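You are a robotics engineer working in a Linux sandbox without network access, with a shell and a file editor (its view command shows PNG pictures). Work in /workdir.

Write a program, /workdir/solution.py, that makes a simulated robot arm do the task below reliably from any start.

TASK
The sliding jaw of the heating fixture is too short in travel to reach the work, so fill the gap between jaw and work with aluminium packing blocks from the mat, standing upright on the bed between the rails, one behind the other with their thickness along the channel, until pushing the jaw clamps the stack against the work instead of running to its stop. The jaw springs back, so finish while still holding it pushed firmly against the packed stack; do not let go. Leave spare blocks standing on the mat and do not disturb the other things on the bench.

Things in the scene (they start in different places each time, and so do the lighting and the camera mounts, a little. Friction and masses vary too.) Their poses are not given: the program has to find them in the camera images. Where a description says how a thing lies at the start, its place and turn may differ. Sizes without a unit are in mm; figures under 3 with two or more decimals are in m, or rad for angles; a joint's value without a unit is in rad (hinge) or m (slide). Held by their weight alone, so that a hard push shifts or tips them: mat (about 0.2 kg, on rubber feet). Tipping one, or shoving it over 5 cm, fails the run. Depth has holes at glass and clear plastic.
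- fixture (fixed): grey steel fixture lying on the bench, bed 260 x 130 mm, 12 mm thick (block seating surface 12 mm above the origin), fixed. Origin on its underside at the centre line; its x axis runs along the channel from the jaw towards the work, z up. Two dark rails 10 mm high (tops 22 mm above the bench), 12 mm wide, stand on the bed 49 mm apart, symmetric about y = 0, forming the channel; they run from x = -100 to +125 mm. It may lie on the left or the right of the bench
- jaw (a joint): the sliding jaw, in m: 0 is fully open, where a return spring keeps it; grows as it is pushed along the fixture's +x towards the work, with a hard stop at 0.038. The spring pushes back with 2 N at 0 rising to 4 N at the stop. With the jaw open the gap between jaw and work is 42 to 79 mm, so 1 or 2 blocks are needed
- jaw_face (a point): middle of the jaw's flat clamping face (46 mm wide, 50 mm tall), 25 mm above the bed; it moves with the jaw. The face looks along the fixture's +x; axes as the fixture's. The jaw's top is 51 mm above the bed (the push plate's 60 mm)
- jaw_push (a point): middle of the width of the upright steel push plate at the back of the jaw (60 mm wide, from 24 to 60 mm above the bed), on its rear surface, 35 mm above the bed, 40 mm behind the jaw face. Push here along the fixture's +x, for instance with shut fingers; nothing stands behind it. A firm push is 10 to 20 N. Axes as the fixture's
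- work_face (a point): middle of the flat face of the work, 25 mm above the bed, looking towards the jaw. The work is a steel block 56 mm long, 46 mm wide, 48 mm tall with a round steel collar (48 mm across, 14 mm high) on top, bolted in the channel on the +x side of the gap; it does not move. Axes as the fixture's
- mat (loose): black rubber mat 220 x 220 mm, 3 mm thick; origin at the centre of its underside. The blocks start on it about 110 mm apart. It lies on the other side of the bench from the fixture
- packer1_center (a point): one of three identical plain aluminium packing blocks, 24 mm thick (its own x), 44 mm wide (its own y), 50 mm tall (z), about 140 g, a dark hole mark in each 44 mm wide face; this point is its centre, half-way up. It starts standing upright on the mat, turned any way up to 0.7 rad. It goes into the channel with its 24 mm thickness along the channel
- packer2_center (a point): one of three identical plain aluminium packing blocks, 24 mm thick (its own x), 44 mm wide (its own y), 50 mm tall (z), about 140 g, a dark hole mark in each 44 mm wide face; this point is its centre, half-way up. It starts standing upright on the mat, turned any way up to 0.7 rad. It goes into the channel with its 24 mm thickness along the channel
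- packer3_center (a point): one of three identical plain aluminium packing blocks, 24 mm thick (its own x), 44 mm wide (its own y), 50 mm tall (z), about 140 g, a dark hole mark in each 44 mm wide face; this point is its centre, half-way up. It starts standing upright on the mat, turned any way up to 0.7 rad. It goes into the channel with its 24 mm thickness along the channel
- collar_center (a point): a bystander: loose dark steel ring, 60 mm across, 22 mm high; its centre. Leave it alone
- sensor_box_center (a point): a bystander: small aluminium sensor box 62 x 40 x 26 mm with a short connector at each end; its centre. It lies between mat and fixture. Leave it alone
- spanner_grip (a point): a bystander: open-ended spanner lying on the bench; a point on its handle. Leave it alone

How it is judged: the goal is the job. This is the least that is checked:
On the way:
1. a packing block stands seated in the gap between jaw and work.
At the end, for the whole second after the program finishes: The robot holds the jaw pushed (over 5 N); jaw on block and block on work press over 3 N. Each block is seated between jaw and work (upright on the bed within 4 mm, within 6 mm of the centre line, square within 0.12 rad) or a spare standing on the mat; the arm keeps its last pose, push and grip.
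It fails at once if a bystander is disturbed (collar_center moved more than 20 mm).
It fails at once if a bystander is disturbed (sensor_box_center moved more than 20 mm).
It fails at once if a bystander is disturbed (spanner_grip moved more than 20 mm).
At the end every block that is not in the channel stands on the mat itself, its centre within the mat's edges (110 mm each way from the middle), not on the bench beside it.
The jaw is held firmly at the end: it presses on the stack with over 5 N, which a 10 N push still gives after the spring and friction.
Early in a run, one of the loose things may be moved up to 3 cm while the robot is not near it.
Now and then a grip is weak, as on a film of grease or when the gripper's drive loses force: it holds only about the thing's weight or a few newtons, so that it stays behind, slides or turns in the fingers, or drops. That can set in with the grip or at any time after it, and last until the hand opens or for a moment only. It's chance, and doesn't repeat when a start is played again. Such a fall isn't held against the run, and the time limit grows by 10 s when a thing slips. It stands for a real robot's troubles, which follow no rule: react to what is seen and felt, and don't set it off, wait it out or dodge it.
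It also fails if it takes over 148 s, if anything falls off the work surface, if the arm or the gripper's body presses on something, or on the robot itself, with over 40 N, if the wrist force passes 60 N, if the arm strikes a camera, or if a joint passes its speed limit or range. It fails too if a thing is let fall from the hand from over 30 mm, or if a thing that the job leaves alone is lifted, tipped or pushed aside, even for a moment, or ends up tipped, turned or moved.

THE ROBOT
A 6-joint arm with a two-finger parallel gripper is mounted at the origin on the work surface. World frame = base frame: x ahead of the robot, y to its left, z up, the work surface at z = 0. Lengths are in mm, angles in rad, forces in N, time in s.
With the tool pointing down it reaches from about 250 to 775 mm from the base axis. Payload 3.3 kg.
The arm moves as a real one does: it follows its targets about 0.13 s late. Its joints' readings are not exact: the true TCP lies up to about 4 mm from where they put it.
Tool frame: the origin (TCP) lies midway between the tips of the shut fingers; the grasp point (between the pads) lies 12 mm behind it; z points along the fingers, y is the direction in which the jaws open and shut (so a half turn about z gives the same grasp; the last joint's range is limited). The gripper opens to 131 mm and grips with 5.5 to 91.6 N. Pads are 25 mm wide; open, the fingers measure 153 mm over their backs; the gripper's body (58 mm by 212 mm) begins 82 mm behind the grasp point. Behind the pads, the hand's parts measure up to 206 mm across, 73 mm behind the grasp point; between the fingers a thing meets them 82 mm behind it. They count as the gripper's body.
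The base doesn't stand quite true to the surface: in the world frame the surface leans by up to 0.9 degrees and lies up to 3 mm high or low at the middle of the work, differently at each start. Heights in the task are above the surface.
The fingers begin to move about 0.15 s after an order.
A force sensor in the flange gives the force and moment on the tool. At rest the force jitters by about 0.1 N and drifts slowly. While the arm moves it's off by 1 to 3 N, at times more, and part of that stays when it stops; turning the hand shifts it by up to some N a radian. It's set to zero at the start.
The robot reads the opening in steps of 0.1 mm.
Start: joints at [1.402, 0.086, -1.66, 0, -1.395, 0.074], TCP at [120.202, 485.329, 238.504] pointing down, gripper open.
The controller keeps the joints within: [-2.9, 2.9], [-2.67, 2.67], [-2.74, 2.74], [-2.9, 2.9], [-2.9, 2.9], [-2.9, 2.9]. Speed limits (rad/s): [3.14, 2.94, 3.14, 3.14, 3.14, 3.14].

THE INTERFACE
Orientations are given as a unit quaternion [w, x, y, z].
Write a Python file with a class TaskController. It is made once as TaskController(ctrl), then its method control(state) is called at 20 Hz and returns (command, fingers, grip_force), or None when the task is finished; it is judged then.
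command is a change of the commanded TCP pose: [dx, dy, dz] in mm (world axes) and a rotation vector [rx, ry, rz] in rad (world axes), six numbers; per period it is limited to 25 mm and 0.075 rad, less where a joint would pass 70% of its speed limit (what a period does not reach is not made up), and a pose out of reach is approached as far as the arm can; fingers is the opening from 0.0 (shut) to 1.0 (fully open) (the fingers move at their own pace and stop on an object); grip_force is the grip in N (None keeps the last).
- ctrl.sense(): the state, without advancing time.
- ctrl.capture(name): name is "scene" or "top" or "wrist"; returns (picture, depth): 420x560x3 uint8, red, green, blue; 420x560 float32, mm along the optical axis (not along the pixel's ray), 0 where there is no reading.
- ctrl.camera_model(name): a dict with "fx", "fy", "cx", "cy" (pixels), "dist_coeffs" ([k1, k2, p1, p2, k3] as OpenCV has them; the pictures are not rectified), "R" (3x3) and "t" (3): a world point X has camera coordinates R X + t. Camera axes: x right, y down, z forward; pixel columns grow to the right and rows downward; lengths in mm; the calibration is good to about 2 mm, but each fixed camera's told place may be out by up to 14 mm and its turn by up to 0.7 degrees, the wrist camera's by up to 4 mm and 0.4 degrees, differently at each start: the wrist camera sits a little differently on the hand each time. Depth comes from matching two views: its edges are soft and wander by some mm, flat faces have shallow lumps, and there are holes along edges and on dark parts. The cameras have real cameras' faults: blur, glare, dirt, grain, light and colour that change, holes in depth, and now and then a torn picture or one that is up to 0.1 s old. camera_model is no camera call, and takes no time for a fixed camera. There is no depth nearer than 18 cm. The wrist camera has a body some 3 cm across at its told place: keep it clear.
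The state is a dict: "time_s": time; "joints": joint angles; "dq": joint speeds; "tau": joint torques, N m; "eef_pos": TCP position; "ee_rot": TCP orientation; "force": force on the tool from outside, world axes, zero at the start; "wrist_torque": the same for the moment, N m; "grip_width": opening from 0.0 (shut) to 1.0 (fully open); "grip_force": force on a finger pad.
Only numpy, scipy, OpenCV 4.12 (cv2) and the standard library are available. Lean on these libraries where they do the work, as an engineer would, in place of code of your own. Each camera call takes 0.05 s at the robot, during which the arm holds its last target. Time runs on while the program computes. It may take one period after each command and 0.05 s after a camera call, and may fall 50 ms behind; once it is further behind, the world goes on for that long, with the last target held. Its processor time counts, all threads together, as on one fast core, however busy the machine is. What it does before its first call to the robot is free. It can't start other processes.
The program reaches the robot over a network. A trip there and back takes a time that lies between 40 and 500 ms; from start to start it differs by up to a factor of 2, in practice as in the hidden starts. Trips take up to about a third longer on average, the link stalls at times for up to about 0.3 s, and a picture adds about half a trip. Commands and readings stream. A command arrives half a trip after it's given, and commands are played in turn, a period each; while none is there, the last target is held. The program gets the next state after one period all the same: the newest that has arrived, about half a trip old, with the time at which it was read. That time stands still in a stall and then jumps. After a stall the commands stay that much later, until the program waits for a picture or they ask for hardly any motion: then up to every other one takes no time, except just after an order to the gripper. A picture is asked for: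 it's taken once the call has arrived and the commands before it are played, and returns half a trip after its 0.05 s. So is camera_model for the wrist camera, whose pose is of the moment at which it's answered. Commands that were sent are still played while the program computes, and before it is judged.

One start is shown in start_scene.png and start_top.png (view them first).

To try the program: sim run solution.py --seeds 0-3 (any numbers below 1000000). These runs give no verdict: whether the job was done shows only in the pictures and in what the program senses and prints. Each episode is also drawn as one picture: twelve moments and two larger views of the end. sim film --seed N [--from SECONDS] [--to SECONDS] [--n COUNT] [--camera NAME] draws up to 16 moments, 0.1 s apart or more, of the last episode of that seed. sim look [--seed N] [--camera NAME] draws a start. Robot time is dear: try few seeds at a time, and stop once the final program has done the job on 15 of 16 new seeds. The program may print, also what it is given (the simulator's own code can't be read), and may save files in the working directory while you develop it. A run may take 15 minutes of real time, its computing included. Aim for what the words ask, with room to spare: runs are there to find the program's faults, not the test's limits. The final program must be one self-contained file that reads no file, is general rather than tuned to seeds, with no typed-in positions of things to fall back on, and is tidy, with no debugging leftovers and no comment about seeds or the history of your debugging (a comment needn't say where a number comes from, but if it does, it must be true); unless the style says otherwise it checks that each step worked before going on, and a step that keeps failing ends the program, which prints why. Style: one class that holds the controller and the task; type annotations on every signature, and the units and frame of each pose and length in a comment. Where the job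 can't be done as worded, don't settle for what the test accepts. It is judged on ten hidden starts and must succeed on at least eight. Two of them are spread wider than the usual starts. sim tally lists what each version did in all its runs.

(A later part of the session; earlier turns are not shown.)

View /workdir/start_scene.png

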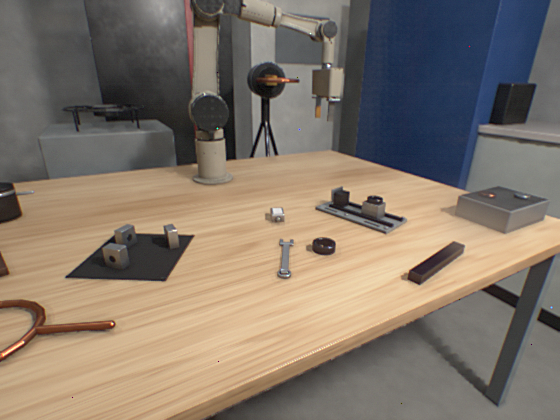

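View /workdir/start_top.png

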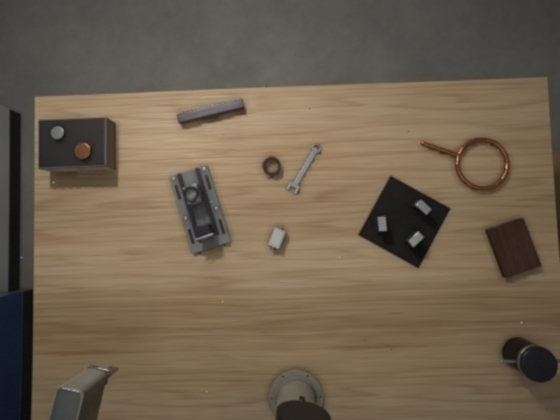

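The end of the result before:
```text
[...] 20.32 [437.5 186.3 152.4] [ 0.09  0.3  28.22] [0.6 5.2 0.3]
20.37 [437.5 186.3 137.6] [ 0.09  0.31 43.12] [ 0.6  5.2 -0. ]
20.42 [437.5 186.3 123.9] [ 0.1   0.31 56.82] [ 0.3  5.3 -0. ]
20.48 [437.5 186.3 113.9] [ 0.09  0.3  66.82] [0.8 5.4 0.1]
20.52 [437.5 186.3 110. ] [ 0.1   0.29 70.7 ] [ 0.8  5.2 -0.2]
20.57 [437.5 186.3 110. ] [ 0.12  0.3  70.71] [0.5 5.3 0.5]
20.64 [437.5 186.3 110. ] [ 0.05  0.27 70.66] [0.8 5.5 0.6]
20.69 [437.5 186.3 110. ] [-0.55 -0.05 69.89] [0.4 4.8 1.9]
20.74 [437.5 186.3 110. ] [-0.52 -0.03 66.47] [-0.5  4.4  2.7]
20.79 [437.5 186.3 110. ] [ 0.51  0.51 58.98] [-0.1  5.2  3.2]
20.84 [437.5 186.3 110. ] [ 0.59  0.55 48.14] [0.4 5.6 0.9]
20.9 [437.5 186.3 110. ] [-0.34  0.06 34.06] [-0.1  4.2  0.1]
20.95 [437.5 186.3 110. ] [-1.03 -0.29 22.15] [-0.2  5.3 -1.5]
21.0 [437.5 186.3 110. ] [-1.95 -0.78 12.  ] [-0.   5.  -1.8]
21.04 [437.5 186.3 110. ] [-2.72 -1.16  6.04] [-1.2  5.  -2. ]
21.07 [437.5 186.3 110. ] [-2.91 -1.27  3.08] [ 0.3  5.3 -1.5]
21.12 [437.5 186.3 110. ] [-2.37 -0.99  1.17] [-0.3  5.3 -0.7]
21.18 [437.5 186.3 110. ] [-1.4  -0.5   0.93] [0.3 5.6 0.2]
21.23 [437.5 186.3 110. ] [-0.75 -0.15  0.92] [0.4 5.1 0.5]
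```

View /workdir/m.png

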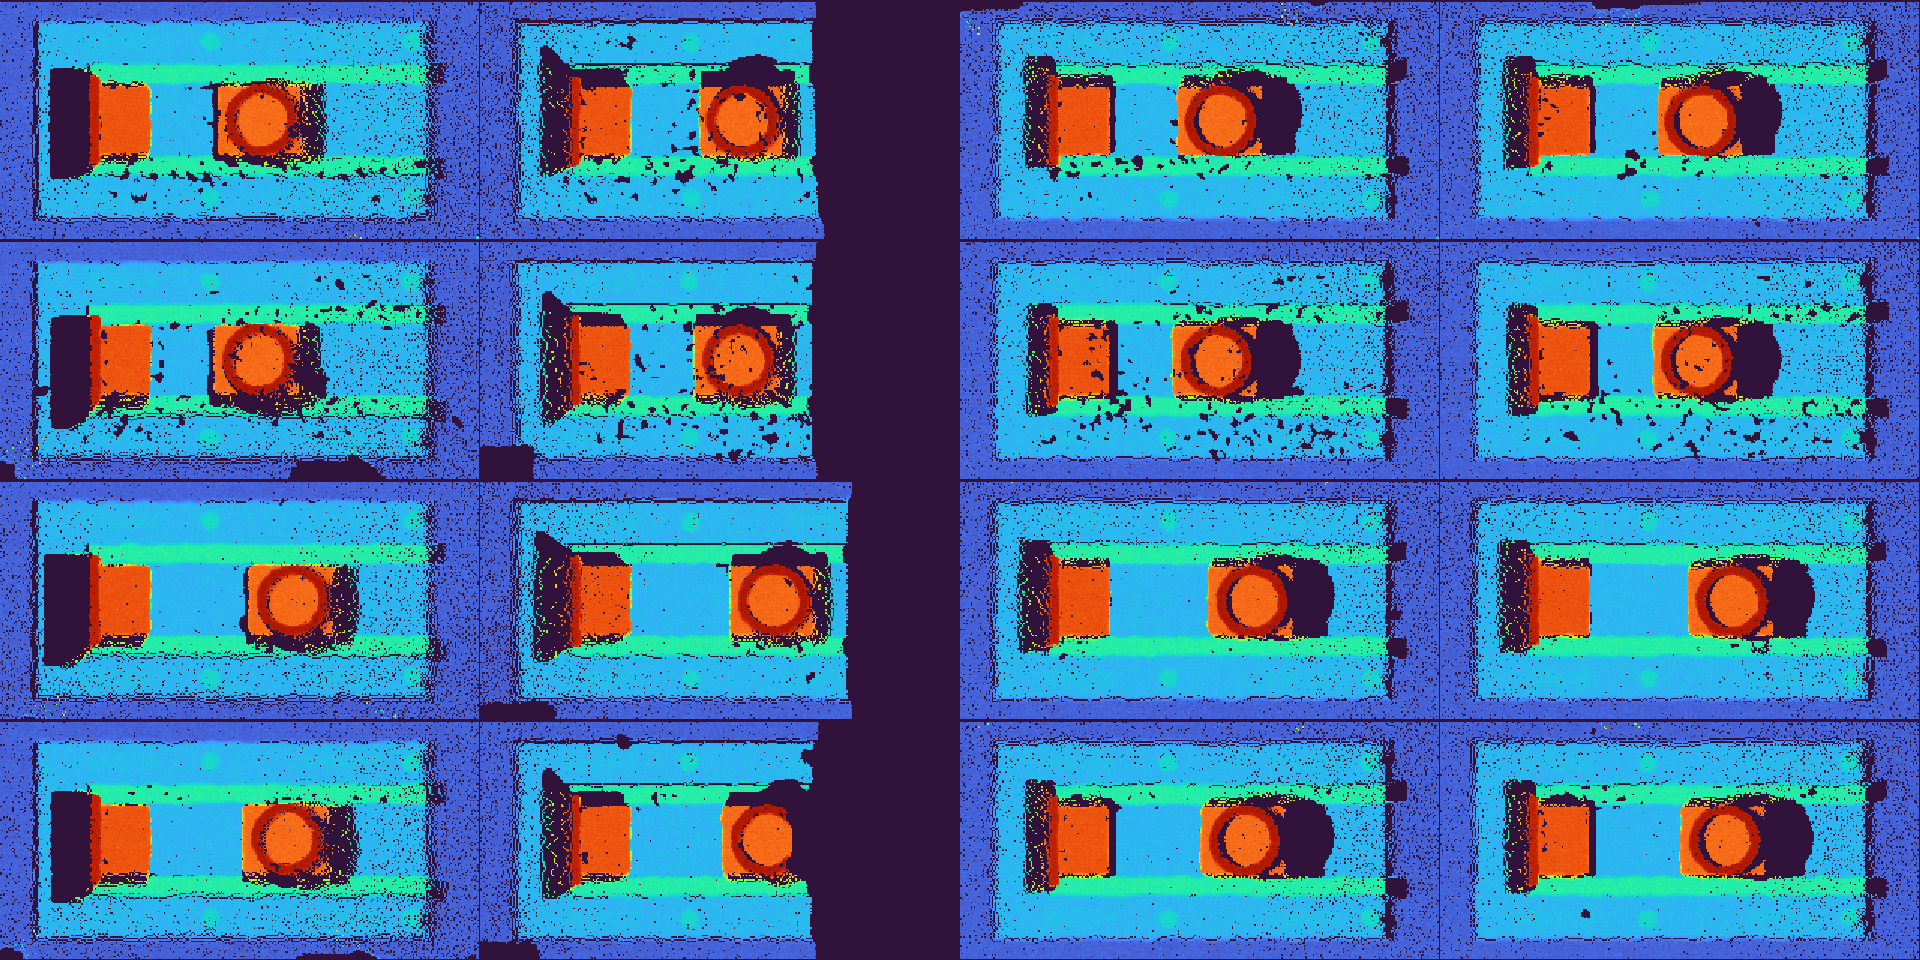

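```bash
cd /workdir; cat > solution.py <<'E'
"""Pack the gap of the heating fixture with blocks from the mat, then hold the jaw pushed.

Lengths are in mm, angles in rad, forces in N and times in s throughout. Frames:
  world    the robot's base frame.
  bench    world x and y, with the height above the locally measured work surface as z.
  channel  origin on the bench under the middle of the open jaw's face, x towards the work, z up.
  tool     origin at the TCP, z along the fingers, y the direction in which they open.
A hand pose is [x, y, z, yaw, pitch]: the TCP, the heading of the tool's x axis about the
vertical, and the turn about the tool's y axis away from pointing straight down.
A block is (centre, axes): its centre in the bench frame, and a 3x3 matrix whose columns are
the directions of its thickness, width and height.
"""
from collections.abc import Callable, Generator
from typing import Any

import cv2
import numpy as np
from scipy.optimize import least_squares
from scipy.spatial import cKDTree
from scipy.spatial.transform import Rotation
from scipy.special import expit

Array = np.ndarray
Block = tuple[Array, Array]
Steps = Generator[None, None, Any]  # yields once per control period

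PERIOD = 0.05  # s

# Fixture: mm, channel frame.
BED_X, BED_HALF_WIDTH, BED_TOP = (-75.0, 185.0), 65.0, 12.0
RAIL_X, RAIL_Y, RAIL_TOP = (-40.0, 185.0), (24.5, 36.5), 22.0
PLATE_X, PLATE_HALF_WIDTH = (-40.0, -34.0), 30.0
JAW_HALF_WIDTH, WORK_LENGTH = 23.0, 56.0
JAW_TRAVEL = 38.0

# Blocks: mm along their own axes; heights in the bench frame.
BLOCK_SIZE = np.array([24.0, 44.0, 50.0])
THICKNESS, WIDTH, HEIGHT = BLOCK_SIZE
MAT_TOP = 3.0

# Hand: mm, tool frame.
FULL_OPENING, PAD_HALF_WIDTH, FINGER_THICKNESS = 131.0, 12.5, 11.0
BODY_HALF_SIZE, BODY_SETBACK = (29.0, 106.0), 85.0
CLEAR_ROWS = 228  # px; wrist picture rows that the hand does not reach into

# Working values: heights in the bench frame.
LOOK_HEIGHT = 130.0    # mm, TCP while taking a wrist picture
LOOK_AHEAD = 62.0      # mm along tool x from the TCP to the spot being looked at
CARRY_HEIGHT = 80.0    # mm, underside of a carried block
GRIP_HEIGHT = 22.0     # mm from the underside of an upright block up to the fingertips
PUSH_HEIGHT = 42.0     # mm, TCP while pushing the jaw
FINGER_ROOM = 9.0      # mm between each open pad and the block
TRAVEL_RESERVE = 4.0   # mm of jaw travel that must be left when the stack is clamped
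EDGE_BLOOM = 1.0       # mm by which depth pictures widen a raised thing on each side
GRIP_FORCE = 25.0      # N
PUSH_FORCE = 15.0      # N
MAX_SETBACKS = 5       # failed tries at placing a block before giving up


class TaskController:
    """Runs the task as a generator that advances by one control period at each call."""

    def __init__(self, ctrl: Any) -> None:
        self.ctrl = ctrl
        self.rng = np.random.default_rng(0)
        self.rays: dict[str, Array] = {}     # per camera: x/z and y/z of each pixel's ray
        self.state: dict[str, Any] = {}
        self.target = np.zeros(5)            # hand pose wanted now, world
        self.sent = np.zeros(5)              # hand pose commanded so far, world
        self.opening = FULL_OPENING          # mm
        self.held_width = 0.0                # mm across the gripped block, 0 for an empty hand
        self.wrist_model: dict[str, Any] = {}
        self.mount_turn = np.eye(3)          # wrist camera axes, tool frame
        self.mount_place = np.zeros(3)       # mm, wrist camera, tool frame
        self.planes: list[tuple[Array, Array]] = []  # (spot xy, z = a x + b y + c), mm, world
        self.clutter = np.zeros((0, 3))      # mm, bench: points on whatever stands on the bench
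        self.fixture = np.zeros(3)           # channel frame in the world: x, y (mm), yaw (rad)
        self.gap = 60.0                      # mm, channel x of the work's face
        self.stack: list[tuple[float, float]] = []   # mm, channel x spans of seated blocks
        self.spares: list[Block] = []        # blocks standing on the mat
        self.steps = self.task()

    def control(self, state: dict[str, Any]) -> tuple[Array, float, float] | None:
        self.state = state
        try:
            next(self.steps)
        except StopIteration:
            return None
        except RuntimeError as reason:
            print(f"Giving up at {self.state['time_s']:.1f} s: {reason}")
            return None
        turn = self.orientation(self.target) * self.orientation(self.sent).inv()
        command = np.r_[self.target[:3] - self.sent[:3], turn.as_rotvec()]  # mm and rad, world
        self.sent = self.target.copy()
        return command, self.opening / FULL_OPENING, GRIP_FORCE

    # ------------------------------------------------------------------ the task

    def task(self) -> Steps:
        self.start_up()
        self.survey_bench()
        yield from self.measure_fixture()
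        needed = int(np.ceil((self.gap - JAW_TRAVEL + TRAVEL_RESERVE) / THICKNESS))
        print(f"Gap {self.gap:.1f} mm: {needed} block(s) needed")
        while self.packed_count() < needed:
            yield from self.pack_one_block(needed)
        yield from self.clamp()

    def pack_one_block(self, needed: int) -> Steps:
        """Add a block from the mat to the stack, going after it wherever it may slip to."""
        goal = self.packed_count() + 1
        block = self.take_spare()
        home = None  # mm, world xy of the block's own place on the mat
        spot, yaw = block[0][:2], self.heading(block[1][:, 0])  # where to look for it, world
        for _ in range(MAX_SETBACKS + 1):
            block = yield from self.locate_block(spot, yaw)
            spot, yaw = block[0][:2], self.heading(block[1][:, 0])
            home = spot if home is None else home
            grasp, axis, lean = self.choose_grasp(block)
            if not (yield from self.pick(block, grasp, BLOCK_SIZE[axis])):
                print("The block was not picked up")
                continue
            if axis != 1 or grasp[4] != 0.0 or lean != 0.0:
                print("Standing the block up on the mat")
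                spot, yaw = yield from self.stand_on_mat(home, block, grasp, lean)
                continue
            slot = self.choose_slot(needed)
            spot, yaw = yield from self.insert(slot, home)
            yield from self.inspect_channel(needed)
            if self.packed_count() >= goal:
                return
            print("The block is not seated in the channel")
        raise RuntimeError("a block could not be seated in the channel")

    def take_spare(self) -> Block:
        """Remove from the spares the block that has most room and is easiest to reach."""
        if not self.spares:
            raise RuntimeError("no block is left on the mat")
        places = np.array([centre[:2] for centre, _ in self.spares])  # mm, world
        room = cKDTree(places).query(places, k=2)[0][:, 1]
        cost = (np.linalg.norm(places - self.fixture[:2], axis=1)
                + 10 * np.maximum(85 - room, 0)
                + 5 * np.maximum(np.linalg.norm(places, axis=1) - 660, 0))
        return self.spares.pop(int(np.argmin(cost)))

    def packed_count(self) -> int:
        return sum(round((end - start) / THICKNESS) for start, end in self.stack)

    def free_span(self) -> tuple[float, float]:
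        """The longest empty stretch of the gap: mm, channel x."""
        edges = np.r_[0.0, np.ravel(self.stack), self.gap].reshape(-1, 2)
        start, end = edges[np.argmax(edges[:, 1] - edges[:, 0])]
        return start, end

    def choose_slot(self, needed: int) -> float:
        """Where the next block's centre goes (mm, channel x), sharing out the slack."""
        start, end = self.free_span()
        missing = needed - self.packed_count()
        slack = (end - start - missing * THICKNESS) / (missing + 1)
        return end - slack - THICKNESS / 2

    def pick(self, block: Block, grasp: Array, width: float) -> Steps:
        """Grip the block, `width` mm across, at `grasp` (bench) and lift it. True if it is held."""
        self.opening = width + 2 * FINGER_ROOM
        above = self.world_pose(np.r_[grasp[:2], block[0][2] + 55, grasp[3:]])
        yield from self.move(above, 200)
        yield from self.settle(1.5)
        free = yield from self.move(self.world_pose(grasp), 80, self.force_guard(12))
        if free:
            yield from self.settle(0.6)
            yield from self.set_fingers(0.0)
        if not free or abs(self.finger_gap() - width) > 3:
            yield from self.release(width)
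            return False
        self.held_width = width
        self.clutter = self.clutter[np.linalg.norm(self.clutter[:, :2] - block[0][:2], axis=1) > 36]
        lifted = self.world_pose(np.r_[grasp[:2], CARRY_HEIGHT + GRIP_HEIGHT, grasp[3:]])
        yield from self.move(lifted, 100, self.block_lost)
        yield from self.settle(3.0)
        if self.block_lost():
            yield from self.release(width)
            return False
        return True

    def insert(self, slot: float, home: Array) -> Steps:
        """Carry the held block to `slot` (mm, channel x) and set it on the bed.

        Returns where it was left (world xy, mm) and the hand's yaw there.
        """
        xy = self.from_channel(slot, 0.0)
        yaw = self.easy_yaw(self.fixture[2], xy)
        if (yield from self.carry(xy, yaw, 0.0)):
            height = yield from self.lower(BED_TOP + GRIP_HEIGHT, RAIL_TOP - BED_TOP + 5)
            if height > 28 and not self.block_lost():
                print("The block does not enter the gap; taking it back to the mat")
                yield from self.rise(CARRY_HEIGHT + GRIP_HEIGHT)
                if (yield from self.carry(home, self.easy_yaw(yaw, home), 0.0)):
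                    yield from self.lower(MAT_TOP + GRIP_HEIGHT, 8)
        return (yield from self.release(WIDTH))

    def stand_on_mat(self, home: Array, block: Block, grasp: Array, lean: float) -> Steps:
        """Turn the held block upright and set it on the mat at `home` (mm, world xy).

        It was gripped at `grasp` (bench), leaning by `lean` rad about the tool's y axis.
        Returns where it was left (world xy, mm) and the hand's yaw there.
        """
        in_hand = self.orientation(grasp).inv().apply(block[0] - grasp[:3])  # mm, tool
        pitch = grasp[4] - lean
        bearing = self.heading(home)
        options = []  # hand poses, bench
        for turn in (0.0, 0.5, -0.5, 1.0, -1.0, 1.6, -1.6, 2.1, -2.1):
            pose = np.r_[home, MAT_TOP + HEIGHT / 2, bearing + turn, pitch]
            pose[:3] -= self.orientation(pose).apply(in_hand)
            options.append(pose)
        pose = min(options, key=lambda p: self.pose_cost(p, self.held_width))
        if (yield from self.carry(pose[:2], pose[3], pitch)):
            yield from self.lower(pose[2], 10)
        return (yield from self.release(self.held_width))

    def carry(self, xy: Array, yaw: float, pitch: float) -> Steps:
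        """Take the held block to above `xy` (mm, world), passing over as little as possible."""
        goal = self.world_pose(np.r_[xy, CARRY_HEIGHT + GRIP_HEIGHT, yaw, pitch])
        share = np.linspace(0, 1, 40)[:, None]
        line = self.target + share * (goal - self.target)
        across = np.array([[0, -1], [1, 0]]) @ (goal - self.target)[:2]
        across /= max(np.linalg.norm(across), 1.0)
        things = cKDTree(self.clutter[:, :2])
        routes = []
        for first in np.linspace(-240, 240, 13):  # mm, sideways bends of a cubic Bezier curve
            for second in np.linspace(-240, 240, 13):
                route = line.copy()
                route[:, :2] += 3 * share * (1 - share) * (first + share * (second - first)) * across
                nearness = np.clip(1.5 - things.query(route[1:, :2])[0] / 40, 0, 1)
                radius = np.linalg.norm(route[1:, :2], axis=1)
                weight = 1 + 5 * nearness + 50 * ((radius < 290) | (radius > 730))
                routes.append((weight @ np.linalg.norm(np.diff(route[:, :2], axis=0), axis=1), route))
        yield from self.follow(min(routes, key=lambda r: r[0])[1], 170, self.block_lost)
        yield from self.settle(0.8)
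        return not self.block_lost()

    def lower(self, height: float, creep: float) -> Steps:
        """Lower the TCP to `height` (mm, bench), the last `creep` mm slowly, stopping at contact.

        Returns by how many mm it stopped short.
        """
        goal = self.world_pose(np.r_[self.target[:2], height, self.target[3:]])
        up = np.array([0.0, 0.0, 1.0, 0.0, 0.0])
        if (yield from self.move(goal + creep * up, 45, self.force_guard(6))):
            yield from self.settle(0.5)
            yield from self.move(goal - 1.0 * up, 12, self.force_guard(4))
        yield from self.settle(0.8)
        return self.state["eef_pos"][2] - goal[2]

    def release(self, width: float) -> Steps:
        """Open the fingers round a block `width` mm across and rise clear of it.

        Returns where the hand was (world xy, mm) and its yaw.
        """
        self.held_width = 0.0
        left_at = self.target[:2].copy(), self.target[3]
        yield from self.set_fingers(width + 2 * FINGER_ROOM)
        yield from self.rise(LOOK_HEIGHT - 20)
        return left_at

    def clamp(self) -> Steps:
        """Push the jaw with shut fingers until it presses firmly on the stack, and stay there."""
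        expected = self.gap - self.packed_count() * THICKNESS  # mm of jaw travel
        touch = PLATE_X[0] - PAD_HALF_WIDTH  # mm, channel x of the TCP as it meets the open jaw
        start = self.from_channel(touch - 10, 0.0)
        yaw = self.easy_yaw(self.fixture[2], start)
        along = np.r_[np.cos(self.fixture[2]), np.sin(self.fixture[2]), 0.0, 0.0, 0.0]  # world
        self.opening = 0.0
        yield from self.travel(np.r_[start, 100.0, yaw, 0.0])
        yield from self.set_fingers(0.0)
        behind = self.world_pose(np.r_[start, PUSH_HEIGHT, yaw, 0.0])
        if not (yield from self.move(behind, 50, self.force_guard(10))):
            raise RuntimeError("the fingers met something on the way down behind the push plate")
        yield from self.settle(0.5)
        rest = yield from self.mean_force(6)
        yield from self.move(behind + (10 + expected - 4) * along, 25, self.force_guard(12))
        steady = 0
        for _ in range(25):
            yield from self.wait(0.6)
            push = (rest - (yield from self.mean_force(4))) @ along[:3]
            travel = self.to_channel(self.state["eef_pos"][None])[0, 0] - touch
            steady = steady + 1 if abs(push - PUSH_FORCE) < 2.5 else 0
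            if steady == 2:
                break
            if travel > JAW_TRAVEL + 6:
                raise RuntimeError("the fingers passed the jaw's stop without meeting resistance")
            if not steady:
                step = np.clip((PUSH_FORCE - push) / 10, -1.0, 1.0)  # mm
                yield from self.move(self.target + step * along, 10)
        else:
            raise RuntimeError("the push on the jaw did not settle")
        if abs(travel - expected) > TRAVEL_RESERVE:
            raise RuntimeError(f"the jaw stopped after {travel:.1f} mm, not {expected:.1f} mm")
        print(f"Clamped: {push:.1f} N after {travel:.1f} mm of travel ({expected:.1f} mm expected)")

    # ------------------------------------------------------------------ grasps

    def choose_grasp(self, block: Block) -> tuple[Array, int, float]:
        """A hand pose (bench) for the block, the block axis that the fingers close along, and
        the block's lean (rad, about the tool's y axis; 0 if it counts as upright)."""
        centre, axes = block
        options = []
        for axis in (1, 0):
            if abs(axes[2, axis]) > 0.55:
                continue
            square = self.easy_yaw(self.heading(axes[:, axis]) + np.pi / 2, centre[:2])
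            forward = np.array([np.cos(square), np.sin(square), 0.0])
            tipped = np.arctan(axes[:, 2] @ forward / (axes[2, 2] + 1e-9))
            if abs(tipped) < 0.12:
                pose = np.r_[centre - axes[:, 2] * np.sign(axes[2, 2]) * (HEIGHT / 2 - GRIP_HEIGHT),
                             square, 0.0]
                options.append((self.pose_cost(pose, BLOCK_SIZE[axis]) + 8 * (axis == 0),
                                pose, axis, 0.0))
                continue
            # The hand takes half of the turn now and half when it sets the block down.
            for lean in (tipped, tipped - np.sign(tipped) * np.pi):
                for raised in (0.0, 5.0, 10.0) if abs(lean) < 1.8 else ():  # mm
                    pose = np.r_[centre, square, lean / 2]
                    pose[:3] += self.orientation(pose).apply([0.0, 0.0, 6.0])
                    pose[2] += raised
                    options.append((self.pose_cost(pose, BLOCK_SIZE[axis]) + raised / 2,
                                    pose, axis, lean))
        cost, pose, axis, lean = min(options, key=lambda option: option[0])
        if cost > 60:
            raise RuntimeError("there is no room for the fingers round the block")
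        return pose, axis, lean

    def pose_cost(self, pose: Array, width: float) -> float:
        """How bad a hand pose (bench) is, with the fingers open round `width` mm: what the hand
        would touch, and how far the wrist would have to reach out."""
        turn = self.orientation(pose)
        x, y, z = turn.inv().apply(self.clutter - pose[:3]).T  # mm, tool
        x, y = np.abs(x), np.abs(y)
        fingers = ((x < PAD_HALF_WIDTH + 1) & (z < 3) & (y > width / 2 + FINGER_ROOM - 2)
                   & (y < width / 2 + FINGER_ROOM + FINGER_THICKNESS + 4))
        body = (x < BODY_HALF_SIZE[0] + 8) & (y < BODY_HALF_SIZE[1] + 8) & (z < 8 - BODY_SETBACK)
        tip_height = pose[2] - PAD_HALF_WIDTH * abs(np.sin(pose[4]))
        wrist = pose[:3] - turn.apply([0.0, 0.0, 300.0])
        return (np.count_nonzero(fingers | body) + 100 * (tip_height < MAT_TOP + 3)
                + max(np.linalg.norm(wrist[:2]) - 700, 0) / 3)

    # ------------------------------------------------------------------ seeing

    def start_up(self) -> None:
        """Take over the arm's pose and note how the wrist camera sits on the hand."""
        self.wrist_model = self.ctrl.camera_model("wrist")
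        turn, place = self.wrist_model["R"], self.wrist_model["t"]
        to_tool = self.measured_orientation().inv()
        self.mount_turn = to_tool.as_matrix() @ turn.T
        self.mount_place = to_tool.apply(-turn.T @ place - self.state["eef_pos"])
        yaw = self.heading(self.measured_orientation().apply([1.0, 0.0, 0.0]))
        self.target = np.r_[self.state["eef_pos"], yaw, 0.0]
        self.sent = self.target.copy()

    def snapshot(self, name: str, model: dict[str, Any]) -> tuple[Array, Array]:
        """Points (mm, camera frame) and their brightness from one picture."""
        picture, depth = self.ctrl.capture(name)
        self.state = self.ctrl.sense()
        if name not in self.rays:
            matrix = np.array([[model["fx"], 0, model["cx"]], [0, model["fy"], model["cy"]], [0, 0, 1]])
            pixels = np.dstack(np.indices(depth.shape, np.float32)[::-1])
            self.rays[name] = cv2.undistortPoints(
                pixels.reshape(-1, 1, 2), matrix, np.asarray(model["dist_coeffs"])).reshape(pixels.shape)
        depth = cv2.medianBlur(depth, 3)
        if name == "wrist":
            depth[CLEAR_ROWS:] = 0
        seen = depth > 0
        points = np.c_[self.rays[name][seen] * depth[seen][:, None], depth[seen]]
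        return points.astype(float), cv2.cvtColor(picture, cv2.COLOR_RGB2GRAY)[seen]

    @staticmethod
    def fit_bench(points: Array, brightness: Array, tolerance: float) -> Array:
        """The bench as z = a x + b y + c (mm, world), leaving out the dark mat and raised things."""
        level = np.abs(points[:, 2]) < 45
        if np.count_nonzero(level) < 2000:
            raise RuntimeError("the bench is not in view")
        points = points[level & (brightness > 0.5 * np.percentile(brightness[level], 85))][::7]
        design = np.c_[points[:, :2], np.ones(len(points))]
        plane = np.array([0.0, 0.0, np.percentile(points[:, 2], 25)])
        for factor in (5, 3, 2, 1, 1):
            near = np.abs(design @ plane - points[:, 2]) < factor * tolerance
            plane = np.linalg.lstsq(design[near], points[near, 2], rcond=None)[0]
        return plane

    def top_view(self) -> Array:
        """Points (mm, bench) within the arm's reach, from the fixed camera above."""
        model = self.ctrl.camera_model("top")
        points, brightness = self.snapshot("top", model)
        points = (points - model["t"]) @ model["R"]
        radius = np.linalg.norm(points[:, :2], axis=1)
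        keep = (points[:, 0] > 100) & (radius > 200) & (radius < 900)
        points = points[keep]
        plane = self.fit_bench(points, brightness[keep], 6.0)
        points[:, 2] -= points[:, :2] @ plane[:2] + plane[2]
        return points[(points[:, 2] > -25) & (points[:, 2] < 120)]

    def wrist_view(self, spot: Array, yaw: float) -> Steps:
        """Look down on `spot` (mm, world xy). Returns points (mm, bench); updates the clutter."""
        xy = spot - LOOK_AHEAD * np.array([np.cos(yaw), np.sin(yaw)])
        yield from self.travel(np.r_[xy, LOOK_HEIGHT, yaw, 0.0])
        yield from self.settle(0.7)
        points, brightness = self.snapshot("wrist", self.wrist_model)
        hand = self.measured_orientation()
        turn = hand.as_matrix() @ self.mount_turn  # camera axes, world
        place = self.state["eef_pos"] + hand.apply(self.mount_place)  # mm, world
        points = points @ turn.T + place
        plane = self.fit_bench(points, brightness, 1.5)
        self.planes.insert(0, (spot, plane))
        points[:, 2] -= points[:, :2] @ plane[:2] + plane[2]
        points = points[points[:, 2] < LOOK_HEIGHT - 20]
        old = (self.clutter - place) @ turn  # mm, camera frame
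        rays = self.rays["wrist"][:CLEAR_ROWS]
        slopes = old[:, :2] / old[:, 2:]
        in_view = np.all((slopes > rays[0, 0]) & (slopes < rays[-1, -1]), axis=1)
        self.clutter = np.r_[self.clutter[~in_view], points[points[:, 2] > 5.5][::7]]
        return points

    @staticmethod
    def rasterise(xy: Array, cell: float) -> tuple[tuple[Array, Array], tuple[int, int], Array]:
        """Cell indices of the points `xy` (mm), the grid's shape, and the centre of its first cell."""
        origin = xy.min(axis=0) - 3 * cell
        index = np.rint((xy - origin) / cell).astype(int)
        return (index[:, 0], index[:, 1]), tuple(index.max(axis=0) + 4), origin

    def groups(self, xy: Array, cell: float) -> list[Array]:
        """Indices of the points `xy` (mm) in each solid patch, the largest first; specks are dropped."""
        if len(xy) == 0:
            return []
        index, shape, _ = self.rasterise(xy, cell)
        mask = np.zeros(shape, np.uint8)
        mask[index] = 1
        for operation in (cv2.MORPH_CLOSE, cv2.MORPH_OPEN):
            mask = cv2.morphologyEx(mask, operation, np.ones((3, 3), np.uint8))
        count, labels = cv2.connectedComponents(mask)
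        labels = labels[index]
        return sorted((np.flatnonzero(labels == k) for k in range(1, count)), key=len, reverse=True)

    @staticmethod
    def fixture_height(x: Array, y: Array, gap: float, blur: float, bloom: float) -> Array:
        """Height of the fixture (mm, cut off at 40) at channel `x`, `y`, its edges blurred over
        `blur` mm and moved outwards by `bloom` mm."""
        side = np.abs(y)

        def inside(start: float, end: float, half_width: float) -> Array:
            return np.minimum(np.minimum(x - start, end - x), half_width - side)

        rails = np.minimum(inside(*RAIL_X, RAIL_Y[1]), side - RAIL_Y[0])
        tall = np.maximum.reduce([inside(*PLATE_X, PLATE_HALF_WIDTH),
                                  inside(PLATE_X[0], 0.0, JAW_HALF_WIDTH),
                                  inside(gap, gap + WORK_LENGTH, JAW_HALF_WIDTH)])
        bed, rails, tall = expit((np.array([inside(*BED_X, BED_HALF_WIDTH), rails, tall]) + bloom) / blur)
        low = BED_TOP * bed + (RAIL_TOP - BED_TOP) * rails
        return low + (40 - low) * tall

    def survey_bench(self) -> None:
        """Find the fixture and the blocks roughly, from the fixed camera above."""
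        for _ in range(4):
            points = self.top_view()
            if not self.match_fixture(points):
                continue
            tall = points[(points[:, 2] > 36) & ~self.over_bed(points, 15)]
            self.spares = []
            for group in self.groups(tall[:, :2], 3.0):
                top = np.percentile(tall[group, 2], 75)
                face = tall[group][tall[group, 2] > top - 9]
                centre, sides, angle = cv2.minAreaRect(face[:, :2].astype(np.float32))
                if 44 < top < 62 and 12 < min(sides) < 40 and 30 < max(sides) < 64:
                    yaw = np.radians(angle) + (np.pi / 2 if sides[0] > sides[1] else 0.0)
                    self.spares.append((np.r_[centre, MAT_TOP + HEIGHT / 2],
                                        Rotation.from_euler("z", yaw).as_matrix()))
            raised = points[points[:, 2] > 11]
            self.clutter = raised[np.concatenate(self.groups(raised[:, :2], 3.0))]
            if len(self.spares) == 3:
                return
        if not self.spares:
            raise RuntimeError("the fixture and the blocks were not found from above")

    def match_fixture(self, points: Array) -> bool:
        """Place the fixture roughly by sliding its turned height map over `points` (mm, bench)."""
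        cell, half = 6.0, 28  # mm; cells from the template's middle to its edge
        points = np.r_[points, [[-100.0, -1100.0, 0.0], [1100.0, 1100.0, 0.0]]]
        index, shape, origin = self.rasterise(points[:, :2], cell)
        total, count = np.zeros(shape, np.float32), np.zeros(shape, np.float32)
        np.add.at(total, index, np.minimum(points[:, 2], 40))
        np.add.at(count, index, 1)
        heights = total / np.maximum(count, 1)
        middle = np.array([np.mean(BED_X), 0.0])  # mm, channel
        grid = (np.indices((2 * half + 1,) * 2).transpose(1, 2, 0) - half) * cell
        matches = []
        for yaw in np.linspace(-np.pi, np.pi, 60, endpoint=False):
            x, y = (grid @ self.planar(yaw) + middle).transpose(2, 0, 1)
            template = self.fixture_height(x, y, self.gap, 3.0, EDGE_BLOOM).astype(np.float32)
            _, score, _, corner = cv2.minMaxLoc(cv2.matchTemplate(heights, template, cv2.TM_CCOEFF_NORMED))
            xy = origin + (np.array(corner[::-1]) + half) * cell - self.planar(yaw) @ middle
            matches.append((score, np.r_[xy, yaw]))
        score, self.fixture = max(matches, key=lambda match: match[0])
        return score > 0.6

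    def fit_fixture(self, points: Array) -> tuple[Array, float]:
        """Fit the fixture to a wrist view (mm, bench). Returns [x, y, yaw, gap] (world) and the
        mean misfit in mm."""
        points = points[self.over_bed(points, 30)]
        guess = np.r_[self.fixture, self.gap]

        def misfit(values: Array, sample: Array, blur: float) -> Array:
            x, y = ((sample[:, :2] - values[:2]) @ self.planar(values[2])).T
            return self.fixture_height(x, y, values[3], blur, EDGE_BLOOM) - np.minimum(sample[:, 2], 40)

        for blur, stride in ((5.0, 23), (1.5, 13), (0.6, 5)):
            guess = least_squares(misfit, guess, args=(points[::stride], blur), loss="soft_l1",
                                  f_scale=2.0, x_scale=[1, 1, 0.01, 1], ftol=1e-4, max_nfev=15).x
        return guess, float(np.mean(np.abs(misfit(guess, points[::5], 0.6))))

    def measure_fixture(self) -> Steps:
        """Measure the fixture from two views half a turn apart. The camera's mounting error
        shifts them by opposite amounts, which gives both the true pose and that error."""
        spot = self.from_channel(self.gap / 2, 0.0)
        first = self.heading(spot) + np.pi / 2
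        first += (self.fixture[2] - first + np.pi / 4) % (np.pi / 2) - np.pi / 4
        fits = []
        for yaw in (first, first - np.pi):
            for _ in range(4):
                spot = self.from_channel(self.gap / 2, 0.0)
                fit, error = self.fit_fixture((yield from self.wrist_view(spot, yaw)))
                if error < 1.3 and 35 < fit[3] < 90:
                    break
            else:
                raise RuntimeError("the fixture does not match its model in the wrist view")
            self.fixture, self.gap = fit[:3], fit[3]
            fits.append(fit)
        mean = np.mean(fits, axis=0)
        self.fixture, self.gap = mean[:3], mean[3]
        shift = np.r_[(mean - fits[1])[:2], 0.0]  # mm, world
        self.mount_place = self.mount_place + self.measured_orientation().inv().apply(shift)

    def inspect_channel(self, needed: int) -> Steps:
        """Look into the gap and note the stretches that seated blocks fill."""
        spot = self.from_channel(self.gap / 2, 0.0)
        for _ in range(2):
            view = yield from self.wrist_view(spot, self.easy_yaw(self.fixture[2], spot))
            x, y, z = self.to_channel(view).T
            strip = np.abs(y) < WIDTH / 2 - 5
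            seated = np.abs(z - BED_TOP - HEIGHT) < 3
            bins = np.arange(EDGE_BLOOM, self.gap - EDGE_BLOOM, 1.0)  # mm, channel x
            counts = np.histogram(x[strip], bins)[0]
            share = np.histogram(x[strip & seated], bins)[0] / np.maximum(counts, 1)
            if np.count_nonzero(counts >= 8) < len(counts) / 2:
                continue
            filled = np.interp(bins[:-1], bins[:-1][counts >= 8], share[counts >= 8]) > 0.8
            spans = bins[np.flatnonzero(np.diff(np.r_[0, filled, 0]))].reshape(-1, 2)
            spans = [(start, end) for start, end in spans if end - start > 6]
            self.stack = [(start, end) for start, end in spans
                          if min(abs(end - start - THICKNESS), abs(end - start - 2 * THICKNESS - 3)) < 7]
            if len(self.stack) == len(spans):
                break
        start, end = self.free_span()
        if self.packed_count() < needed and end - start < THICKNESS + 3:
            self.stack = []  # the block leaves no room for the next one and has to be set again

    def locate_block(self, spot: Array, yaw: float) -> Steps:
        """Look at `spot` (mm, world xy) and return the nearest block that is neither in the
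        stack nor a spare."""
        for attempt in range(5):
            view = yield from self.wrist_view(spot, self.easy_yaw(yaw + attempt // 2 * np.pi / 3, spot))
            blocks = self.find_blocks(view)
            for k, (centre, _) in enumerate(self.spares):
                for n, block in enumerate(blocks):
                    offset = np.linalg.norm(block[0][:2] - centre[:2])
                    if offset < min(50, np.linalg.norm(block[0][:2] - spot)) and abs(block[1][2, 2]) > 0.95:
                        self.spares[k] = blocks.pop(n)
                        break
            if not blocks:
                continue
            block = min(blocks, key=lambda b: np.linalg.norm(b[0][:2] - spot))
            if np.linalg.norm(block[0][:2] - spot) < 30:
                return block
            spot = block[0][:2]
        raise RuntimeError("the block was not found where it should be")

    def find_blocks(self, view: Array) -> list[Block]:
        """The blocks, in any attitude, in a wrist view (mm, bench), apart from the seated ones."""
        points = view[view[:, 2] > 16]
        x, y, z = self.to_channel(points).T
        fixture = self.fixture_height(x, y, self.gap, 0.1, 3.0)
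        loose = (z > fixture + 6) & (fixture < 39)
        for start, end in self.stack:
            loose &= (x < start - 2) | (x > end + 2) | (np.abs(y) > RAIL_Y[0] + 3)
        points = points[loose]
        blocks = [self.fit_block(points[group])
                  for group in self.groups(points[:, :2], 1.0) if len(group) > 400]
        return [block for block in blocks if block is not None]

    def fit_block(self, points: Array) -> Block | None:
        """The block whose upper face is the main plane among `points` (mm, bench), if one fits."""
        a, b, c = points[self.rng.integers(len(points), size=(3, 120))]
        normals = np.cross(b - a, c - a)
        normals /= np.linalg.norm(normals, axis=1, keepdims=True) + 1e-9
        support = np.abs(points[::3] @ normals.T - np.sum(a * normals, axis=1)) < 1.0
        best = np.argmax(support.sum(axis=0) * (np.abs(normals[:, 2]) > 0.65))
        middle, normal = a[best], normals[best]
        for _ in range(2):
            face = points[np.abs((points - middle) @ normal) < 1.8]
            middle = face.mean(axis=0)
            basis = np.linalg.eigh(np.cov(face.T))[1]  # columns: normal, then two in the face
            normal = basis[:, 0] * np.sign(basis[2, 0])
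        flat = (face - middle) @ basis[:, 1:]  # mm, in the face
        patches = self.groups(flat, 1.0)
        if not patches:
            return None
        centre, sides, angle = cv2.minAreaRect(flat[patches[0]].astype(np.float32))
        directions = basis[:, 1:] @ self.planar(np.radians(angle))
        order = np.argsort(sides)
        sides = np.array(sides)[order] - 2 * EDGE_BLOOM
        top = middle + basis[:, 1:] @ centre
        fits = []
        for up in range(3):
            in_face = [axis for axis in range(3) if axis != up]
            error = np.abs(sides - BLOCK_SIZE[in_face]).max()
            footing = np.abs(top[2] - BLOCK_SIZE[up] - [0, MAT_TOP, BED_TOP, RAIL_TOP]).min()
            axes = np.zeros((3, 3))
            axes[:, in_face], axes[:, up] = directions[:, order], normal
            if error < 4.5:
                fits.append((error + 2 * footing * (normal[2] > 0.995),
                             (top - normal * BLOCK_SIZE[up] / 2, axes)))
        return min(fits, key=lambda fit: fit[0])[1] if fits else None

    # ------------------------------------------------------------------ geometry

    @staticmethod
    def planar(angle: float) -> Array:
        return np.array([[np.cos(angle), -np.sin(angle)], [np.sin(angle), np.cos(angle)]])

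    @staticmethod
    def heading(vector: Array) -> float:
        return float(np.arctan2(vector[1], vector[0]))

    @staticmethod
    def orientation(pose: Array) -> Rotation:
        """The tool's axes in the world for a hand pose."""
        return Rotation.from_euler("ZYX", [pose[3], pose[4], np.pi])

    def measured_orientation(self) -> Rotation:
        return Rotation.from_quat(self.state["ee_rot"], scalar_first=True)

    def easy_yaw(self, yaw: float, xy: Array) -> float:
        """`yaw` or its opposite, whichever keeps the last joint nearer its middle at `xy` (world)."""
        bearing = self.heading(xy)
        return bearing + (yaw - bearing + np.pi / 2) % np.pi - np.pi / 2

    def to_channel(self, points: Array) -> Array:
        """Points (mm) from the bench frame into the channel frame."""
        return np.c_[(points[:, :2] - self.fixture[:2]) @ self.planar(self.fixture[2]), points[:, 2]]

    def from_channel(self, x: float, y: float) -> Array:
        """World xy (mm) of a place in the channel frame."""
        return self.fixture[:2] + self.planar(self.fixture[2]) @ [x, y]

    def over_bed(self, points: Array, margin: float) -> Array:
        """Which points (mm, bench) lie over the fixture's bed or within `margin` mm of it."""
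        x, y, _ = self.to_channel(points).T
        return (x > BED_X[0] - margin) & (x < BED_X[1] + margin) & (np.abs(y) < BED_HALF_WIDTH + margin)

    def world_pose(self, pose: Array) -> Array:
        """A hand pose from the bench frame into the world, by the nearest view of the bench."""
        pose = pose.copy()
        if self.planes:
            _, plane = min(self.planes, key=lambda entry: np.linalg.norm(entry[0] - pose[:2]))
            pose[2] += plane[:2] @ pose[:2] + plane[2]
        return pose

    # ------------------------------------------------------------------ moving and feeling

    def follow(self, route: Array, speed: float, stop: Callable[[], bool] | None = None) -> Steps:
        """Run smoothly along hand poses (world) at up to `speed` mm/s.

        Returns False if `stop` fired; the target is then where the hand was last seen.
        """
        legs = np.diff(route, axis=0)
        durations = np.maximum(np.linalg.norm(legs[:, :3], axis=1) / speed,
                               np.linalg.norm(legs[:, 3:], axis=1) / 1.3)  # s at full speed
        times = np.r_[0.0, np.cumsum(durations + 1e-9)]
        ramp = np.hanning(int(6 + speed / 30))
        pace = np.convolve(np.ones(int(times[-1] / PERIOD) + 1), ramp[1:-1])
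        for moment in np.cumsum(pace) / pace.sum() * times[-1]:
            self.target = np.array([np.interp(moment, times, column) for column in route.T])
            yield
            if stop is not None and stop():
                yield from self.retrace(route, np.searchsorted(times, moment))
                return False
        for _ in range(25 if stop is not None else 0):
            if np.linalg.norm(self.state["eef_pos"] - self.target[:3]) < 1.0:
                break
            yield
            if stop():
                yield from self.retrace(route, len(route) - 1)
                return False
        return True

    def retrace(self, route: Array, reached: int) -> Steps:
        """The commands run ahead of the readings: go back to where the hand was last seen."""
        goal = np.r_[self.state["eef_pos"], self.target[3:]]
        count = int(np.linalg.norm(goal - self.target) / 10) + 1
        for self.target in np.linspace(self.target, goal, count + 1)[1:]:
            yield

    def move(self, goal: Array, speed: float, stop: Callable[[], bool] | None = None) -> Steps:
        """Go straight to the hand pose `goal` (world) at up to `speed` mm/s; see `follow`."""
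        return (yield from self.follow(np.array([self.target, goal]), speed, stop))

    def rise(self, height: float) -> Steps:
        """Go straight up until the TCP is at least at `height` (mm, bench)."""
        goal = self.world_pose(np.r_[self.target[:2], height, self.target[3:]])
        if goal[2] > self.target[2]:
            yield from self.move(goal, 110)

    def travel(self, pose: Array) -> Steps:
        """Swing the empty hand round the base to `pose` (bench), which must be above the things."""
        goal = self.world_pose(pose)
        route = np.linspace(self.target, goal, 20)
        radius = np.linspace(np.linalg.norm(self.target[:2]), np.linalg.norm(goal[:2]), 20)
        bearing = np.linspace(self.heading(self.target), self.heading(goal), 20)
        route[:, 0], route[:, 1] = radius * np.cos(bearing), radius * np.sin(bearing)
        yield from self.follow(route, 350)

    def wait(self, seconds: float) -> Steps:
        until = self.state["time_s"] + seconds
        while self.state["time_s"] < until:
            yield

    def settle(self, tolerance: float) -> Steps:
        """Wait until the TCP is at rest within `tolerance` mm of its target."""
        until = self.state["time_s"] + 2.0
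        while True:
            error = np.linalg.norm(self.state["eef_pos"] - self.target[:3])  # mm
            twist = (self.measured_orientation() * self.orientation(self.target).inv()).magnitude()
            if error < tolerance and twist < 0.01 and np.abs(self.state["dq"]).max() < 0.02 * tolerance + 0.01:
                return
            if self.state["time_s"] > until:
                if error > 5 or twist > 0.05:
                    raise RuntimeError("the arm did not reach its target")
                return
            yield

    def finger_gap(self) -> float:
        """The measured opening, mm."""
        return self.state["grip_width"] * FULL_OPENING

    def set_fingers(self, opening: float) -> Steps:
        """Order `opening` mm and wait until the fingers are there or at rest on something."""
        self.opening = opening
        until = self.state["time_s"] + 3.0
        while self.state["time_s"] < until and abs(self.finger_gap() - opening) > 1.0:
            before = self.finger_gap()
            yield from self.wait(0.12)
            if opening == 0.0 and self.state["grip_force"] > 1 and abs(self.finger_gap() - before) < 0.25:
                return

    def block_lost(self) -> bool:
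        return self.finger_gap() < self.held_width - 4

    def force_guard(self, limit: float) -> Callable[[], bool]:
        """A test that fires when the force has changed by `limit` N from now, or a block is lost."""
        rest = self.state["force"].copy()  # N, world
        return lambda: np.linalg.norm(self.state["force"] - rest) > limit or self.block_lost()

    def mean_force(self, periods: int) -> Steps:
        """The force on the tool (N, world), averaged over some periods."""
        readings = []
        for _ in range(periods):
            yield
            readings.append(self.state["force"])
        return np.mean(readings, axis=0)
E
cat > off.py <<'E'
import pickle,glob,numpy as np,time,sys
from solution import *
np.set_printoptions(precision=2,suppress=True)
class C:
    def capture(s,n): return s.v[1],s.v[2]
    def camera_model(s,n): return s.v[3]
    def sense(s): return s.v[4]
def run(g):
    try:
        while 1: next(g)
    except StopIteration as e: return e.value
for f in sorted(glob.glob('d/p1*')):
    V,L=pickle.load(open(f,'rb')); c=C(); T=TaskController(c)
    T.travel=lambda p:iter(()); T.settle=lambda p:iter(())
    c.v=V[1]; T.state=V[1][4]; T.start_up()
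    c.v=V[0]; t=time.process_time(); T.survey_bench(); print('top',T.fixture,[np.r_[b[0],T.heading(b[1][:,0])%np.pi] for b in T.spares],len(T.clutter),time.process_time()-t)
    for v in V[1:5]:
        c.v=v; t=time.process_time(); fit=T.fit_fixture(run(T.wrist_view(T.fixture[:2],0))); print(fit,time.process_time()-t)
    T.fixture,T.gap=fit[0][:3],fit[0][3]
    print(T.find_blocks(run(T.wrist_view(T.fixture[:2],0))))
    for v in V[6:]:
        c.v=v; t=time.process_time(); B=T.find_blocks(run(T.wrist_view(T.fixture[:2],0))); print([np.r_[b[0],T.heading(b[1][:,0])%np.pi,b[1][2,2]] for b in sorted(B,key=lambda b:b[0][0])],time.process_time()-t)
E
OMP_NUM_THREADS=1 OPENBLAS_NUM_THREADS=1 python3 off.py
```

```text
top [523.3  124.25   0.1 ] [array([ 627.78, -341.86,   28.  ,    2.76]), array([ 517.92, -210.1 ,   28.  ,    1.06]), array([ 526.27, -319.32,   28.  ,    1.53])] 6078 0.2791560740000001
(array([527.66, 129.82,   0.05,  46.01]), 0.5850259267528355) 0.15952022500000007
(array([526.98, 131.52,   0.05,  47.01]), 0.619527175329327) 0.11755656299999995
(array([528.2 , 131.5 ,   0.05,  45.77]), 0.6320729807450591) 0.16615307199999996
(array([528.  , 131.63,   0.05,  46.31]), 0.6509589434731795) 0.1285955430000001
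[]
[array([ 520.69, -204.  ,   28.06,    1.12,    1.  ]), array([ 525.88, -313.36,   27.94,    1.48,    1.  ]), array([ 627.38, -337.29,   28.09,    2.7 ,    1.  ])] 0.03225807299999994
[array([ 520.99, -203.67,   28.02,    1.13,    1.  ]), array([ 525.68, -313.07,   27.99,    1.48,    1.  ]), array([ 628.29, -337.94,   28.16,    2.72,    1.  ])] 0.030273868999999953
top [363.69 299.     0.31] [array([473.14, -80.97,  28.  ,   1.05]), array([ 440.29, -162.8 ,   28.  ,    2.17]), array([ 601.35, -107.62,   28.  ,    2.37])] 6492 0.27125490299999977
(array([376.29, 281.06,   0.31,  42.78]), 0.5964894478336735) 0.16092779299999993
(array([375.2 , 287.14,   0.31,  43.19]), 0.6973587815486516) 0.11512776499999999
(array([380.28, 287.78,   0.31,  42.98]), 0.6082336674274555) 0.15203604399999993
(array([380.23, 287.92,   0.31,  43.21]), 0.6161452688321861) 0.14337709499999995
[]
[array([ 448.52, -176.17,   28.1 ,    2.57,    1.  ]), array([478.07, -95.32,  28.12,   1.09,   1.  ])] 0.03945569000000004
[array([477.9 , -95.51,  28.1 ,   1.09,   1.  ])] 0.03810140200000012
top [672.37 895.75   1.99] [array([568.63, 257.96,  28.  ,   2.18]), array([655.12, 236.86,  28.  ,   2.01]), array([509.31, 200.44,  28.  ,   0.32])] 7196 0.2540910140000001
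(array([672.37, 895.75,   1.99,  60.  ]), nan) 0.05316635500000011
(array([672.37, 895.75,   1.99,  60.  ]), nan) 0.029512663999999855
(array([672.37, 895.75,   1.99,  60.  ]), nan) 0.02941469399999974
(array([672.37, 895.75,   1.99,  60.  ]), nan) 0.02903265399999988
[]
[array([561.27, 253.75,  28.21,   2.18,   1.  ]), array([646.03, 229.31,  28.4 ,   1.91,   1.  ])] 0.03373574999999995
[array([561.  , 252.92,  28.27,   2.18,   1.  ])] 0.031831712000000234
top [ 585.69 -207.     -0.31] [array([410.42, 182.39,  28.  ,   2.32]), array([558.96, 221.22,  28.  ,   0.43]), array([525.74, 155.17,  28.  ,   1.02])] 6242 0.2543731
(array([ 589.67, -211.87,   -0.3 ,   61.85]), 0.6627185177167767) 0.1659079710000002
(array([ 591.09, -211.19,   -0.29,   62.1 ]), 0.7008846891982868) 0.137319019
(array([ 590.74, -211.82,   -0.3 ,   62.34]), 0.6367903727795801) 0.15653743900000006
(array([ 591.01, -211.89,   -0.3 ,   62.1 ]), 0.6156827258289713) 0.15780724499999987
[]
[array([530.71, 150.45,  27.91,   1.1 ,   1.  ]), array([566.  , 215.37,  28.07,   0.51,   1.  ])] 0.04052036499999989
[array([531.3 , 149.66,  27.97,   1.1 ,   1.  ]), array([566.13, 215.12,  28.21,   0.55,   1.  ])] 0.03536573600000015
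numpy/_core/fromnumeric.py:3860: RuntimeWarning: Mean of empty slice.
  return _methods._mean(a, axis=axis, dtype=dtype,
numpy/_core/_methods.py:144: RuntimeWarning: invalid value encountered in scalar divide
  ret = ret.dtype.type(ret / rcount)
```

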